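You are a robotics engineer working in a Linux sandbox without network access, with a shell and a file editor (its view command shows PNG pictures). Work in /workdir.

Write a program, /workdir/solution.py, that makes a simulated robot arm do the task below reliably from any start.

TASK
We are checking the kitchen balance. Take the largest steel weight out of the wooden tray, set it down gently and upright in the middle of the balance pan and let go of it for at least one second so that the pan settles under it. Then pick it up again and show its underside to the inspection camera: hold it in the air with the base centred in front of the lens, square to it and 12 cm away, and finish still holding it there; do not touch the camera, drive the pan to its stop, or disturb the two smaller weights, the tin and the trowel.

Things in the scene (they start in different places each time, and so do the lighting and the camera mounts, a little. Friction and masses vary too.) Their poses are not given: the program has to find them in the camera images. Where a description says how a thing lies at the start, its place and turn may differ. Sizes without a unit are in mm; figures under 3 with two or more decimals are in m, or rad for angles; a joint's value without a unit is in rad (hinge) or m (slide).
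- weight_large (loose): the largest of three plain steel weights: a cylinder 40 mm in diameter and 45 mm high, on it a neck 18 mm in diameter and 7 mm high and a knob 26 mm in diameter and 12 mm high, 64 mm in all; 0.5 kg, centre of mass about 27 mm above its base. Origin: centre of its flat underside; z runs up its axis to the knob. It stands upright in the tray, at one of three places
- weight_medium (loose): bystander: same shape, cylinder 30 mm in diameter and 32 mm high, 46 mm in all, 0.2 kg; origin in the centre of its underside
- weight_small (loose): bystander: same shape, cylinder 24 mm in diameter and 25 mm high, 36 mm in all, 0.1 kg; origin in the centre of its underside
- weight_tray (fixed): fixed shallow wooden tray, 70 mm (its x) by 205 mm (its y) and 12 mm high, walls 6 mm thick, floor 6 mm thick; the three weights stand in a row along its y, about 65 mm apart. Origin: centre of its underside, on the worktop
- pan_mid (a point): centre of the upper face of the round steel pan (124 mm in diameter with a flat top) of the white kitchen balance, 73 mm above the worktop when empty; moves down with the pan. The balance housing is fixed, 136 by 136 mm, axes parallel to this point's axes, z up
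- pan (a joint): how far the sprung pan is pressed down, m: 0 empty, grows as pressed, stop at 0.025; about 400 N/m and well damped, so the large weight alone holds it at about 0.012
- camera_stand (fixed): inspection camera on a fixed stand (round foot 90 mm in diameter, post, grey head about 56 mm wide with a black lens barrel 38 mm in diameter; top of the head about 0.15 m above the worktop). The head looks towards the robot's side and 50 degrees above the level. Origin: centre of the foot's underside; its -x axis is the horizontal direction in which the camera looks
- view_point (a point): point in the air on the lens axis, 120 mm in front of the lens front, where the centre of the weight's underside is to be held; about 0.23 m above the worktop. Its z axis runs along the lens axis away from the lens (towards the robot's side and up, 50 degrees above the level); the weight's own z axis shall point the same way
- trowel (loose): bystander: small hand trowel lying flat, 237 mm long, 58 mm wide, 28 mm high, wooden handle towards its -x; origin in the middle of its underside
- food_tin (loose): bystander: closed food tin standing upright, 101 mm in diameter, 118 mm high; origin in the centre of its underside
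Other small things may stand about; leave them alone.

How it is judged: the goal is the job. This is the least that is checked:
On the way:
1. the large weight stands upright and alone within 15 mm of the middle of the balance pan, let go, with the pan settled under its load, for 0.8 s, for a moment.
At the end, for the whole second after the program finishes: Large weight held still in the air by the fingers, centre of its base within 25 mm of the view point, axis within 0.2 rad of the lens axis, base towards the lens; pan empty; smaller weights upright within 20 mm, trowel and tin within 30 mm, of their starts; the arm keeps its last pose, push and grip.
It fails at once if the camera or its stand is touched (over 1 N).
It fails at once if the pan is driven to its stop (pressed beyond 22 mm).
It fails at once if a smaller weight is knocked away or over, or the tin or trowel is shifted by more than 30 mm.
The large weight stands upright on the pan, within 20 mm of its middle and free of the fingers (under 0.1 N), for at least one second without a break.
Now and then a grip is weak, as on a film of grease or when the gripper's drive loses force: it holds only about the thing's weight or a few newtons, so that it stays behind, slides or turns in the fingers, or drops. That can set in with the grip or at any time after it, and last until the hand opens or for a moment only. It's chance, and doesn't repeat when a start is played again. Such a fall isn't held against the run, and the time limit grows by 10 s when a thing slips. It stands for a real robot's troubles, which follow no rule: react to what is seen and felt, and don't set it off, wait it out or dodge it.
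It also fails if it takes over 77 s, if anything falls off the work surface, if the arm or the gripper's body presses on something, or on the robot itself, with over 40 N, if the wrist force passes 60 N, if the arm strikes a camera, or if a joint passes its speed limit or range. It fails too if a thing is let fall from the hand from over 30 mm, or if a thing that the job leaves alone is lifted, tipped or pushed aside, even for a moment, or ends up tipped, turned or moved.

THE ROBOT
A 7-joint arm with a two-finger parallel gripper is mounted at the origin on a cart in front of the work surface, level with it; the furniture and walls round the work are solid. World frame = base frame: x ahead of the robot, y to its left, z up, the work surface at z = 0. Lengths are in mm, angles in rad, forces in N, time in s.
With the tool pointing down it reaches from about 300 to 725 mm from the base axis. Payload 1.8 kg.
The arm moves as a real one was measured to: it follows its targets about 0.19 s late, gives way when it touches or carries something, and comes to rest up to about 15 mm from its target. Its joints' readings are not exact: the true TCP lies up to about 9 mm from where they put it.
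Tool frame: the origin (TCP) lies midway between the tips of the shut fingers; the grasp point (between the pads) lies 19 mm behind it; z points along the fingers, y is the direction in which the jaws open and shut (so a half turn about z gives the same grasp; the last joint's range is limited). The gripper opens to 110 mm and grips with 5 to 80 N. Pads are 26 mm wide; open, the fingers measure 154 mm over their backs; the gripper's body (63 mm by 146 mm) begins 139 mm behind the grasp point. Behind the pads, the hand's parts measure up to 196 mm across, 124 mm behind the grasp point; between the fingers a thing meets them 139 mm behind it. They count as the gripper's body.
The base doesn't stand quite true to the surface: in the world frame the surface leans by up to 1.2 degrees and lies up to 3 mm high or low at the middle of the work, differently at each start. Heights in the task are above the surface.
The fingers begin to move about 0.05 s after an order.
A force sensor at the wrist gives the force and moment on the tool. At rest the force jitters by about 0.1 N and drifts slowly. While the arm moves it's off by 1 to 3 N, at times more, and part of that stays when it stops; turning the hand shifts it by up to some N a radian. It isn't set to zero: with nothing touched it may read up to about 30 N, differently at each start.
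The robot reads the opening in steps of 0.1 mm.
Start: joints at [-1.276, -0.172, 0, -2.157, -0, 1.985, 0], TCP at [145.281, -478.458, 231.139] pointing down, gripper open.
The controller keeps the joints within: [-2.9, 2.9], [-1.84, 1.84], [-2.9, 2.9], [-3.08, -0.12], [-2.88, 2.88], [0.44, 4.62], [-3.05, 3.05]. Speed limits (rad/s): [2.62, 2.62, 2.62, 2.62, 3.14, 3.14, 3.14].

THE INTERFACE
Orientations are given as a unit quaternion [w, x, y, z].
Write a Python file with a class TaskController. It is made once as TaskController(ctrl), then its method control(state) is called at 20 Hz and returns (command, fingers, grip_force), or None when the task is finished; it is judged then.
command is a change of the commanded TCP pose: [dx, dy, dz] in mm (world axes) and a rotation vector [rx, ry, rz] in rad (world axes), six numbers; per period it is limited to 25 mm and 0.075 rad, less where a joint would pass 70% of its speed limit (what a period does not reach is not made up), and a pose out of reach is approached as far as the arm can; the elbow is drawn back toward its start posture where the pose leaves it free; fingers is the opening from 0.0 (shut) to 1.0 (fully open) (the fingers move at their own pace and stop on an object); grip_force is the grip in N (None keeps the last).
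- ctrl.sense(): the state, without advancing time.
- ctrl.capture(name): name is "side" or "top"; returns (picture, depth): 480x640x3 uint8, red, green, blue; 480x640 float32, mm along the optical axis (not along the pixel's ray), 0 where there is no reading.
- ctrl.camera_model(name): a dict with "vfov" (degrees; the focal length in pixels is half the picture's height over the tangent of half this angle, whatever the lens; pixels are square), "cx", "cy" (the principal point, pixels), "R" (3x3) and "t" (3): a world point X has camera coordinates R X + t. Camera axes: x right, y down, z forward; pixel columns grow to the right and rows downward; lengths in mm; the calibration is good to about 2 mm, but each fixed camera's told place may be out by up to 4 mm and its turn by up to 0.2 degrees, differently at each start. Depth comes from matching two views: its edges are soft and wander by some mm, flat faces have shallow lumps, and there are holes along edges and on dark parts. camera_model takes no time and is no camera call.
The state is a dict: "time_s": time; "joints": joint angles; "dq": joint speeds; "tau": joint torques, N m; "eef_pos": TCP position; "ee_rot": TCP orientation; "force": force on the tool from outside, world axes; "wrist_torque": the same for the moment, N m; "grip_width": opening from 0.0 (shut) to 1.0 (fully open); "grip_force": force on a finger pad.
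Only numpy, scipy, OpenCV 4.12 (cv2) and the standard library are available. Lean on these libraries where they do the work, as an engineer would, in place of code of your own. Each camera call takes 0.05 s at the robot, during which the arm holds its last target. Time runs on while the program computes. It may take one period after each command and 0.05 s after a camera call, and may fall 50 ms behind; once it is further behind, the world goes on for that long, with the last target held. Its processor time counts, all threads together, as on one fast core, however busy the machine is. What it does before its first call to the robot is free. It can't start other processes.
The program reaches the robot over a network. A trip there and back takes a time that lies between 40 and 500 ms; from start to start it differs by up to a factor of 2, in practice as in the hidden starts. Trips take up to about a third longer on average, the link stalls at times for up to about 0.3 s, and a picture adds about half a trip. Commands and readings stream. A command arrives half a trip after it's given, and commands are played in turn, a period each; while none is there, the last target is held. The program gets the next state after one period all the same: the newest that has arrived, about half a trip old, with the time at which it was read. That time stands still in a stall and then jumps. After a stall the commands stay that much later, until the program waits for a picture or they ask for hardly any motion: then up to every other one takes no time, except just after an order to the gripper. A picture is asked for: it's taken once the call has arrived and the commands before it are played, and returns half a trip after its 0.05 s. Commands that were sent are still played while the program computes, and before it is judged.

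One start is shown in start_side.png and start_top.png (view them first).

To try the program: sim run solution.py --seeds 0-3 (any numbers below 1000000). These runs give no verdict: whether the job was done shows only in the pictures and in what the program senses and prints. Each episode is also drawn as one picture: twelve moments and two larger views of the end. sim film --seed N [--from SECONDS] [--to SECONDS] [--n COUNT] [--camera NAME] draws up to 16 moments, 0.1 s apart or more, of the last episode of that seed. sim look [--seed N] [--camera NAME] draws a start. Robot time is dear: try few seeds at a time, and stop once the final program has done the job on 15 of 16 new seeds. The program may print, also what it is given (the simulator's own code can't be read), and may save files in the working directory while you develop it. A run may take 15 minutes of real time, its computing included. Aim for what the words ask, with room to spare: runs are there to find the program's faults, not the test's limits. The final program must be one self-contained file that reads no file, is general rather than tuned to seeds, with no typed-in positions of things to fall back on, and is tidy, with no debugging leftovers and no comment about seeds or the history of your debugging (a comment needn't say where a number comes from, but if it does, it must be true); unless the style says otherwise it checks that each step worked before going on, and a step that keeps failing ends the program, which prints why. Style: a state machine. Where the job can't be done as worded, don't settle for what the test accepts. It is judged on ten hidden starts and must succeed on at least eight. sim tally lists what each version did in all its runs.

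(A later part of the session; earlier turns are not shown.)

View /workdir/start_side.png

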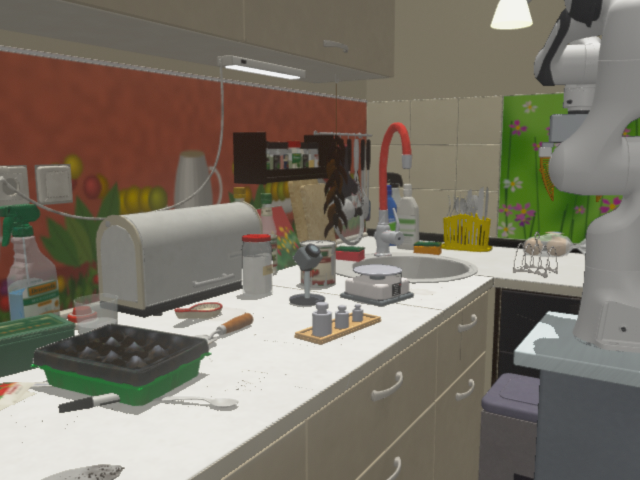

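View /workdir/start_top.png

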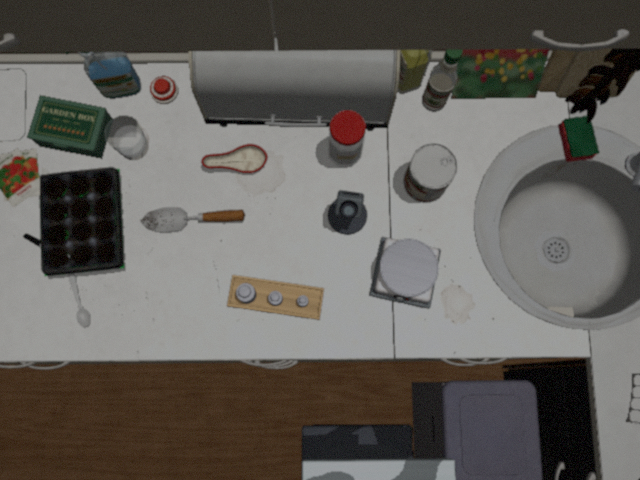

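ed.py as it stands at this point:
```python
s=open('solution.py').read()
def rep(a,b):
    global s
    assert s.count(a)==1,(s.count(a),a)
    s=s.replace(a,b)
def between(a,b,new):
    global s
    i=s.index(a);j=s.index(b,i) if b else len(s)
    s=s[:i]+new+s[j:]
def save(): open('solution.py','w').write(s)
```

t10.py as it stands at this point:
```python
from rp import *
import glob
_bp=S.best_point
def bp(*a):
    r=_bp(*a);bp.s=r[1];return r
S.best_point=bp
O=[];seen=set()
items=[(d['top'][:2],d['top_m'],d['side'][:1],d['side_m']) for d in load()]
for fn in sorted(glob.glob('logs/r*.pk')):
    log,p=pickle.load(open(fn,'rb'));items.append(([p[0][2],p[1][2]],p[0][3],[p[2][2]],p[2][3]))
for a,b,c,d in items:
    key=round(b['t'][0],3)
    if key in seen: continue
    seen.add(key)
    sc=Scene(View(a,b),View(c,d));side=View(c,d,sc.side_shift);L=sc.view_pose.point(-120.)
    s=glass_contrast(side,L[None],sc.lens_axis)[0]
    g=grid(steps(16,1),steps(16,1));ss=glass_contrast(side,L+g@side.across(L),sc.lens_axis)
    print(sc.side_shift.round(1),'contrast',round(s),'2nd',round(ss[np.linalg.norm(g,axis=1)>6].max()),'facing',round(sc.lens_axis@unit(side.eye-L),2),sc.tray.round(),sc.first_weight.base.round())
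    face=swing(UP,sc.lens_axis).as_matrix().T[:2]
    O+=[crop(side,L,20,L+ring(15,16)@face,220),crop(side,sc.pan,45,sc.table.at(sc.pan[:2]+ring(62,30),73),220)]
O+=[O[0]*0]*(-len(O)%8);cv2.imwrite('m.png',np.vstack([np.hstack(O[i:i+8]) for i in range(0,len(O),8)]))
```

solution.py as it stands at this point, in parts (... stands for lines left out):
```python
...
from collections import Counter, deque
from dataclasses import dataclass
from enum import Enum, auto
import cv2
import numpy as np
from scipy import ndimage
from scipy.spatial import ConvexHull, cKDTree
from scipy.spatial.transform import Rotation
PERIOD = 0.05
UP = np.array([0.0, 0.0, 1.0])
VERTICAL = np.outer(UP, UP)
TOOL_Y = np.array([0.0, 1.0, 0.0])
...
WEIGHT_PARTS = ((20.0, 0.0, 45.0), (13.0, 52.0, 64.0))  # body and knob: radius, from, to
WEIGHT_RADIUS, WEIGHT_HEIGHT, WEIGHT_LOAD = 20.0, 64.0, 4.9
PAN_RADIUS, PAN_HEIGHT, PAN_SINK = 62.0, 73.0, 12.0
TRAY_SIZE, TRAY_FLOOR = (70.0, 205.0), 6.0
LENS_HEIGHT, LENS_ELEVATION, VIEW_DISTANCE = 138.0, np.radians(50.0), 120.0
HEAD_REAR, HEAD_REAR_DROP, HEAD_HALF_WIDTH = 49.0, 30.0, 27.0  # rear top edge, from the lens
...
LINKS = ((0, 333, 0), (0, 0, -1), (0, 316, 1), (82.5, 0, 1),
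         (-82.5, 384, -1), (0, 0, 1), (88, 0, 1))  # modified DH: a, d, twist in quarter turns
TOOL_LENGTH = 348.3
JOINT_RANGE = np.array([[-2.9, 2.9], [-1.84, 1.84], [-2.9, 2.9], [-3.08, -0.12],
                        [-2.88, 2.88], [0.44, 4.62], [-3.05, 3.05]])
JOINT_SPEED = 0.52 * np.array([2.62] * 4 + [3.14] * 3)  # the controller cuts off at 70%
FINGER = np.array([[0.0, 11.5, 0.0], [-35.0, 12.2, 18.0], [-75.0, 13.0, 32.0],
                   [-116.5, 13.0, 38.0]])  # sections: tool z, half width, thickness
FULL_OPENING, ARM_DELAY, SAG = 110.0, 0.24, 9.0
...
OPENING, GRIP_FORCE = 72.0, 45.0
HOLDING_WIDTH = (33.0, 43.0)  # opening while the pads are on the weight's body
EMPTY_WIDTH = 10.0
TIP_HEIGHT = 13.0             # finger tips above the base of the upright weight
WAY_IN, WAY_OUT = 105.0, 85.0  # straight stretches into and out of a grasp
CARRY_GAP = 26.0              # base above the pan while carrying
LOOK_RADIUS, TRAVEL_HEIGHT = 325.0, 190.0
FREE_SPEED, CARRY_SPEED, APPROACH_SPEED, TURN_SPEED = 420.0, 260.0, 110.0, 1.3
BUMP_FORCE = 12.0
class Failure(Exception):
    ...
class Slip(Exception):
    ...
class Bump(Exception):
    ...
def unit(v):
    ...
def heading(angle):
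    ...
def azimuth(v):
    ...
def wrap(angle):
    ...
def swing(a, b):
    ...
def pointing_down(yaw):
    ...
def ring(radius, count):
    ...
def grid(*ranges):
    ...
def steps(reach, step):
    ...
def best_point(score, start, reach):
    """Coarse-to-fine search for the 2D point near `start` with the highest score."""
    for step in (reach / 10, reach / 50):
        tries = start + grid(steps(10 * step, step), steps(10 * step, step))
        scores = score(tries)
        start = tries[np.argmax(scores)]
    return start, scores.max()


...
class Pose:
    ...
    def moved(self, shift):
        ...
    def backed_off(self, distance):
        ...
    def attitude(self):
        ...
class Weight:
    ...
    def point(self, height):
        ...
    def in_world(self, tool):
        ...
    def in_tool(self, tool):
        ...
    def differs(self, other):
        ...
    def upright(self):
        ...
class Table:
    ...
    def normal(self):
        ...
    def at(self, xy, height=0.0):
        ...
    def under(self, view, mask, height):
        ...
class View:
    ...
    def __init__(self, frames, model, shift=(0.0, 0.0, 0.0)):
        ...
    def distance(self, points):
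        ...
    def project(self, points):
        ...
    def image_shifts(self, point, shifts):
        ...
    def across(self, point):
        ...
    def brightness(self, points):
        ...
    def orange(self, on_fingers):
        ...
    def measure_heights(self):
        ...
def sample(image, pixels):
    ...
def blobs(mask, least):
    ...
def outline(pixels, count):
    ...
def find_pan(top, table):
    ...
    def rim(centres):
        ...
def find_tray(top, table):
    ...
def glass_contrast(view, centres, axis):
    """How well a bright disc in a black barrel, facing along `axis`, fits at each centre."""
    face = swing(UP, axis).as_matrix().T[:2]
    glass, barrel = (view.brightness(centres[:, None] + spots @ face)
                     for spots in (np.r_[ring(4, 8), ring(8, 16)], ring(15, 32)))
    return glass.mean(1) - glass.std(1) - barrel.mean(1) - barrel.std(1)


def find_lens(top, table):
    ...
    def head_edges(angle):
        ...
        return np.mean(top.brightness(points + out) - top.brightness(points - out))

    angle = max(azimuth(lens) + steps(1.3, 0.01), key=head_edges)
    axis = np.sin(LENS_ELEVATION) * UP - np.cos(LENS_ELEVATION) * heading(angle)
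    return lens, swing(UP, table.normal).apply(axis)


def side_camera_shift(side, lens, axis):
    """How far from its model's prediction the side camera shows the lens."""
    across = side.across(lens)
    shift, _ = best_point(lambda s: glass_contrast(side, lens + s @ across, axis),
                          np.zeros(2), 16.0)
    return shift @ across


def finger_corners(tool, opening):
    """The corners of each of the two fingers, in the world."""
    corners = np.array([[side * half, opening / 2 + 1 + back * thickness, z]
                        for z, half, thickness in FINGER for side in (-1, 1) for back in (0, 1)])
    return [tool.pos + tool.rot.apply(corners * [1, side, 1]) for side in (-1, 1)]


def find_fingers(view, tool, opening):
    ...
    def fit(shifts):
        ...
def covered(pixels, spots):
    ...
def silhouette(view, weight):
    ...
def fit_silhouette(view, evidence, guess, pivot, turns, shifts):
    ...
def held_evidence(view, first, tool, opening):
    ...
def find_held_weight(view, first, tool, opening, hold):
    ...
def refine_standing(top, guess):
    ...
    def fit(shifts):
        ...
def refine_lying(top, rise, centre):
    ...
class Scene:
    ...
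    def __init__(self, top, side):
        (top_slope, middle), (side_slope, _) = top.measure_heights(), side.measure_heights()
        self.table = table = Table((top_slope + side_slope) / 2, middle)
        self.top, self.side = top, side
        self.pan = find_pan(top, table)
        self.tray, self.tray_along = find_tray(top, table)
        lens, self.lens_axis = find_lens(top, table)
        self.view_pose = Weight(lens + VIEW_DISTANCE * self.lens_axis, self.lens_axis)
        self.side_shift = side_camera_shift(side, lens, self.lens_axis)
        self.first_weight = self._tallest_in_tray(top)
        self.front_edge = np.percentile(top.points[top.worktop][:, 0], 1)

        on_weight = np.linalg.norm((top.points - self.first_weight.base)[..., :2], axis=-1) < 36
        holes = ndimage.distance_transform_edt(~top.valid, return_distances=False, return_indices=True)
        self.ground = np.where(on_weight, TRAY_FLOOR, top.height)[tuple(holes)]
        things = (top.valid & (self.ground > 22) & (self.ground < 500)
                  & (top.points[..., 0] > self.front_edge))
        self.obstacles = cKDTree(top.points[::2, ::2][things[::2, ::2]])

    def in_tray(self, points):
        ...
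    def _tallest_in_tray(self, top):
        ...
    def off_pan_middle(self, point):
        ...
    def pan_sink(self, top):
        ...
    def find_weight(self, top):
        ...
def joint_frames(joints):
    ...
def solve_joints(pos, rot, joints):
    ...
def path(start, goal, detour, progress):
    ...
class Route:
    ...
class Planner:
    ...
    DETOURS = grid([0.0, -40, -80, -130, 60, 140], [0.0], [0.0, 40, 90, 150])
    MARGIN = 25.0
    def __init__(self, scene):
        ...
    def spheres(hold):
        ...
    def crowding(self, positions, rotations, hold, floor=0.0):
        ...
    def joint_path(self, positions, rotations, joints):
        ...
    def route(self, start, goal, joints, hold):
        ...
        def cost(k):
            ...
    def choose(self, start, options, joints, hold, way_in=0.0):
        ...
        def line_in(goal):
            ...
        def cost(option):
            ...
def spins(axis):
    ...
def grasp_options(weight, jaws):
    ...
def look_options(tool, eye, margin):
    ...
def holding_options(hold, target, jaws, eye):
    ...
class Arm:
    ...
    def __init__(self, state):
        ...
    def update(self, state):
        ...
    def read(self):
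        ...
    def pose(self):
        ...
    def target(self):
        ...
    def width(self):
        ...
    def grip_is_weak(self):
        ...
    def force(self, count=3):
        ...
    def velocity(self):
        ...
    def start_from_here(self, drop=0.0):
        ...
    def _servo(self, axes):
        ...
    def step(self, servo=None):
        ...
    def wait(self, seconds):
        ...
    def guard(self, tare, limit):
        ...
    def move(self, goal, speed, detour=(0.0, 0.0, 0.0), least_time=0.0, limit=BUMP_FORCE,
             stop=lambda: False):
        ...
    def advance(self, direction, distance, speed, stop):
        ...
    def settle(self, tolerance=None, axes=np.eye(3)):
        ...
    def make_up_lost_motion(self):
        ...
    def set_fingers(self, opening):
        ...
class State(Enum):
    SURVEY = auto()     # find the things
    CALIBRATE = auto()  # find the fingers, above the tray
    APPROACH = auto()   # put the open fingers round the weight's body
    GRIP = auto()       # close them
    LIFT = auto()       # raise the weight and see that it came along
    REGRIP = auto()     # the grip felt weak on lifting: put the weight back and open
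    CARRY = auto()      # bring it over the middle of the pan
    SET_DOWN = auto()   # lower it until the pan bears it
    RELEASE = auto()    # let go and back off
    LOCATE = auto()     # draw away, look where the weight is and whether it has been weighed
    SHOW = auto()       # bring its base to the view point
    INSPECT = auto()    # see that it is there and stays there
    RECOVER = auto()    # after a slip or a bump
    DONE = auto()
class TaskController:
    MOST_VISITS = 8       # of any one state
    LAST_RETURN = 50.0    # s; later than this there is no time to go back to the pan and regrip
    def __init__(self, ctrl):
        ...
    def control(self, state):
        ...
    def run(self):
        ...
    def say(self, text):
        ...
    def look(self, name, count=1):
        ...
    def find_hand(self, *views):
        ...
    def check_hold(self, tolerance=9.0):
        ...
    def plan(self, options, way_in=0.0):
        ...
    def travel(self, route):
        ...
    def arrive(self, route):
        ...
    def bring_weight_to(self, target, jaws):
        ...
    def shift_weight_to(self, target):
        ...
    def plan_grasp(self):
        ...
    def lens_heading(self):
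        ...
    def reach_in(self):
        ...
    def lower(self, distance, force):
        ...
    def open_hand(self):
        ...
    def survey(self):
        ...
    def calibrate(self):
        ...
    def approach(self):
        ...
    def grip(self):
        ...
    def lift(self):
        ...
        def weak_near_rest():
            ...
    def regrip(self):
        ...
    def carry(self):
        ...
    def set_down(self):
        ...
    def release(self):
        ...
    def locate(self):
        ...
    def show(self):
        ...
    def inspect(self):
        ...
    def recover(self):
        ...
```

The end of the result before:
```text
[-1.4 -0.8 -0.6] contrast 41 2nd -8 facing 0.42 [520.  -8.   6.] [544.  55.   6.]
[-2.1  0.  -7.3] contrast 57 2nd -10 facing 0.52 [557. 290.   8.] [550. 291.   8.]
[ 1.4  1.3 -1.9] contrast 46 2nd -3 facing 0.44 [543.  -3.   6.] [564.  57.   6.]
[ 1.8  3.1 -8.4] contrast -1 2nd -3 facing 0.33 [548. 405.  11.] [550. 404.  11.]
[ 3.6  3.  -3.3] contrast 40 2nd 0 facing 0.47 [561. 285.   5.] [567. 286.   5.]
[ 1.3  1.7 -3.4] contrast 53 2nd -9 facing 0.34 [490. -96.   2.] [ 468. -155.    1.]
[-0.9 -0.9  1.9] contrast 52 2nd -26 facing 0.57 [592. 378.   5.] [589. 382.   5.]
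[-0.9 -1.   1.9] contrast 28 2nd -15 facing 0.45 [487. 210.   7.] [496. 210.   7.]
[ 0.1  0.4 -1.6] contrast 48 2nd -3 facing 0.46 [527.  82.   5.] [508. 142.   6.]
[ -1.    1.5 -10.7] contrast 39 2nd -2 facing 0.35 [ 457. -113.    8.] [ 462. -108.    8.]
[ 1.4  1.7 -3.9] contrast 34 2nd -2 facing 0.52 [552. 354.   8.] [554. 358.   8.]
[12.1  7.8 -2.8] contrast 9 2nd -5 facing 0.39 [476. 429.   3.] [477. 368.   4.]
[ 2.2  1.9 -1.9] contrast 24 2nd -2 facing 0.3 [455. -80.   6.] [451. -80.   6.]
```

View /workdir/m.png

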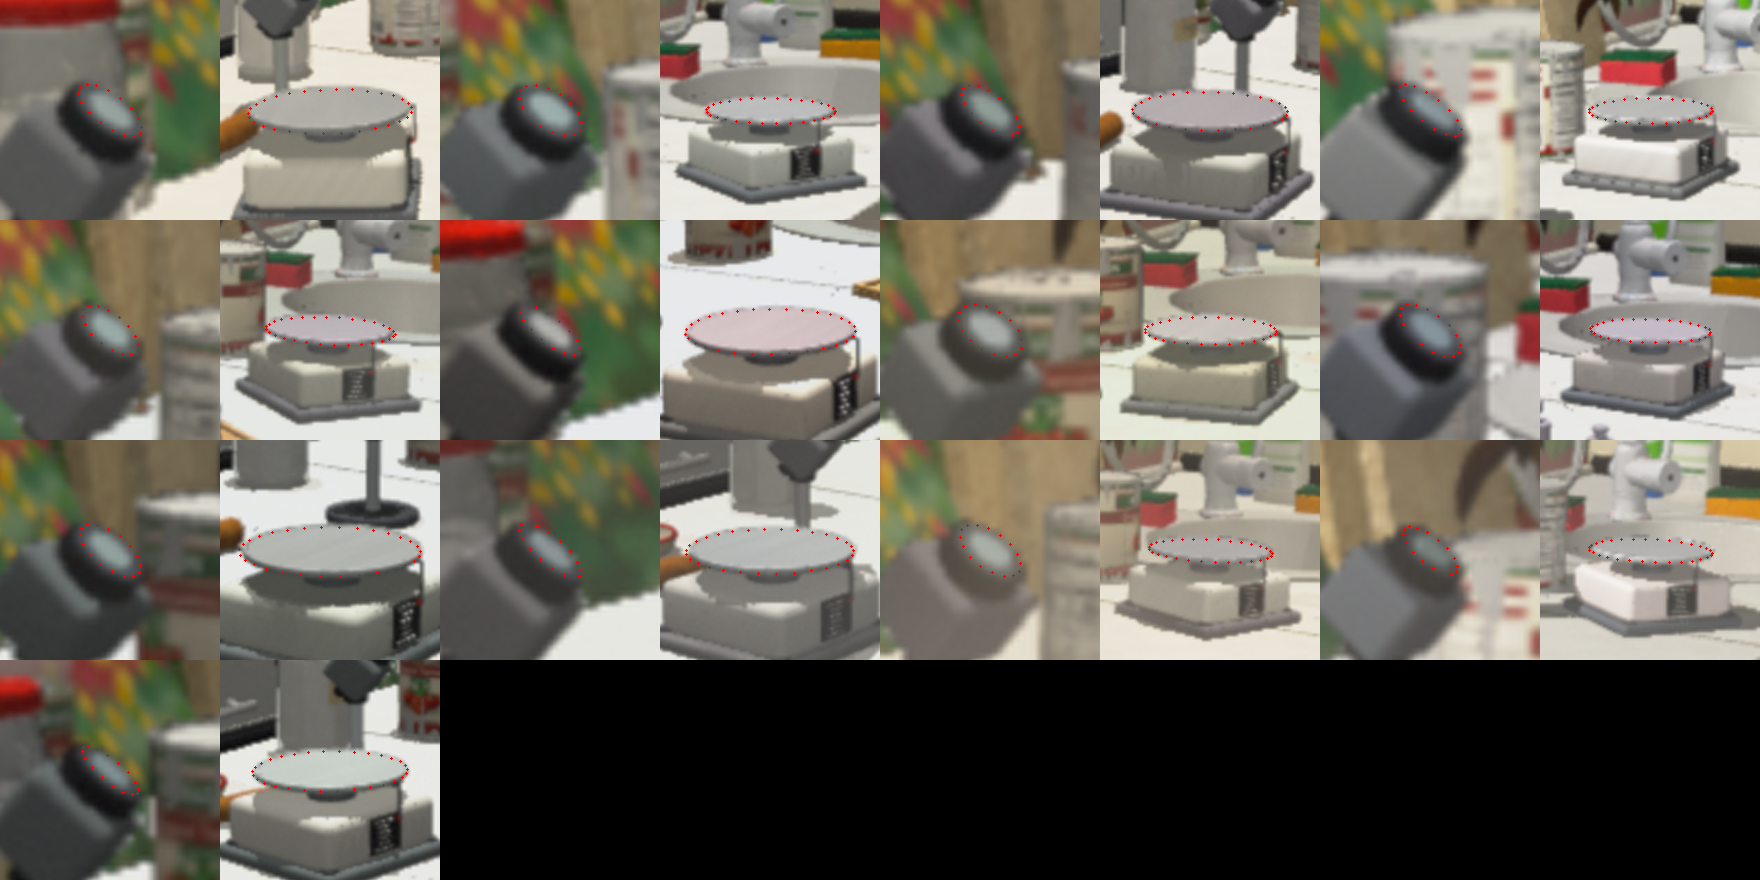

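```bash
cd /workdir; python3 - <<'E'
from ed import *
between('def side_camera_shift','def finger_corners','''def side_camera_shift(side, lens, axis, pan_rim):
    """How far from its model's prediction the side camera shows the lens and the pan."""
    across = side.across(lens)
    rim, normals = outline(side.project(pan_rim), 80)

    def fit(shifts):
        moved = rim + side.image_shifts(pan_rim.mean(0), shifts @ across)[:, None]
        step = abs(sample(side.grey, moved + normals) - sample(side.grey, moved - normals))
        return glass_contrast(side, lens + shifts @ across, axis) + 70 * np.mean(step / (step + 15), 1)

    return best_point(fit, np.zeros(2), 20.0)[0] @ across


''')
rep("        self.side_shift = side_camera_shift(side, lens, self.lens_axis)\n","        pan_rim = table.at(self.pan[:2] + ring(PAN_RADIUS, 48), PAN_HEIGHT)\n        self.side_shift = side_camera_shift(side, lens, self.lens_axis, pan_rim)\n")
rep('''    return glass.mean(1) - glass.std(1) - barrel.mean(1) - barrel.std(1)''','''    return glass.mean(1) - glass.std(1) - np.percentile(barrel, 75, axis=1)''')
rep("    for step in (reach / 10, reach / 50):\n        tries = start + grid(steps(10 * step, step), steps(10 * step, step))","    for reach, step in ((reach, reach / 14), (reach / 10, reach / 70)):\n        tries = start + grid(steps(reach, step), steps(reach, step))")
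save()
E
python3 - <<'E'
s=open('/workdir/t10.py').read()
s=s.replace("r=_bp(*a);bp.s=r[1];return r","r=_bp(*a);g=grid(steps(20,1),steps(20,1))+a[1];ss=a[0](g);bp.l.append((round(float(r[1]),2),round(float(ss[np.linalg.norm(g-r[0],axis=1)>6].max()),2)));return r\nbp.l=[]")
s=s.replace("print(sc.side_shift.round(1),","print(bp.l,sc.side_shift.round(1));bp.l.clear();(")
open('/workdir/t10.py','w').write(s)
E
python3 t10.py
```

```text
[(5.9, 4.86), (0.08, -0.2), (47.91, 0.18), (83.31, 31.12), (1.76, 0.55)] [-0.9 -0.8  0.5]
[(5.61, 4.89), (0.51, -0.41), (55.58, 0.91), (108.34, 25.01), (1.94, 0.86)] [-1.7  0.3 -7.1]
[(5.9, 4.96), (-0.01, -0.46), (45.43, -4.19), (95.94, 32.55), (1.5, 0.44)] [ 2.   1.6 -1.1]
[(5.79, 4.35), (1.17, -0.33), (47.72, 4.29), (37.49, 32.15), (1.57, 1.11)] [ 2.1  3.2 -8. ]
[(5.44, 5.1), (0.28, -0.32), (59.55, 1.15), (93.64, 34.28), (1.83, 0.6)] [ 3.9  3.2 -3.3]
[(4.99, 4.71), (0.23, -0.43), (59.64, -2.1), (98.34, 27.29), (1.93, 0.85)] [ 1.9  2.  -2.7]
[(4.78, 4.62), (0.64, -0.41), (59.49, -4.81), (104.71, 62.45), (1.84, 0.65)] [-1.  -1.1  2.2]
[(4.63, 4.45), (0.6, -0.44), (32.91, -0.8), (81.58, 57.14), (1.77, 0.54)] [-0.3 -0.6  2. ]
[(5.65, 4.8), (0.3, -0.14), (50.5, 1.02), (96.4, 36.66), (2.06, 0.55)] [ 1.1  0.9 -0.8]
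[(5.51, 4.7), (0.6, 0.21), (57.21, -1.63), (77.32, 39.01), (1.93, 0.7)] [ -0.3   2.  -10.4]
[(5.75, 4.73), (0.24, -0.78), (39.29, -0.35), (73.81, 27.91), (1.46, 0.42)] [ 1.3  1.5 -3.7]
[(5.89, 4.64), (0.58, -0.39), (40.64, 3.1), (55.36, 34.79), (1.82, 1.05)] [12.2  7.9 -2.8]
[(5.15, 4.74), (0.42, -0.2), (46.48, 4.58), (81.02, 38.62), (2.2, 1.02)] [ 3.   2.3 -1.1]
```

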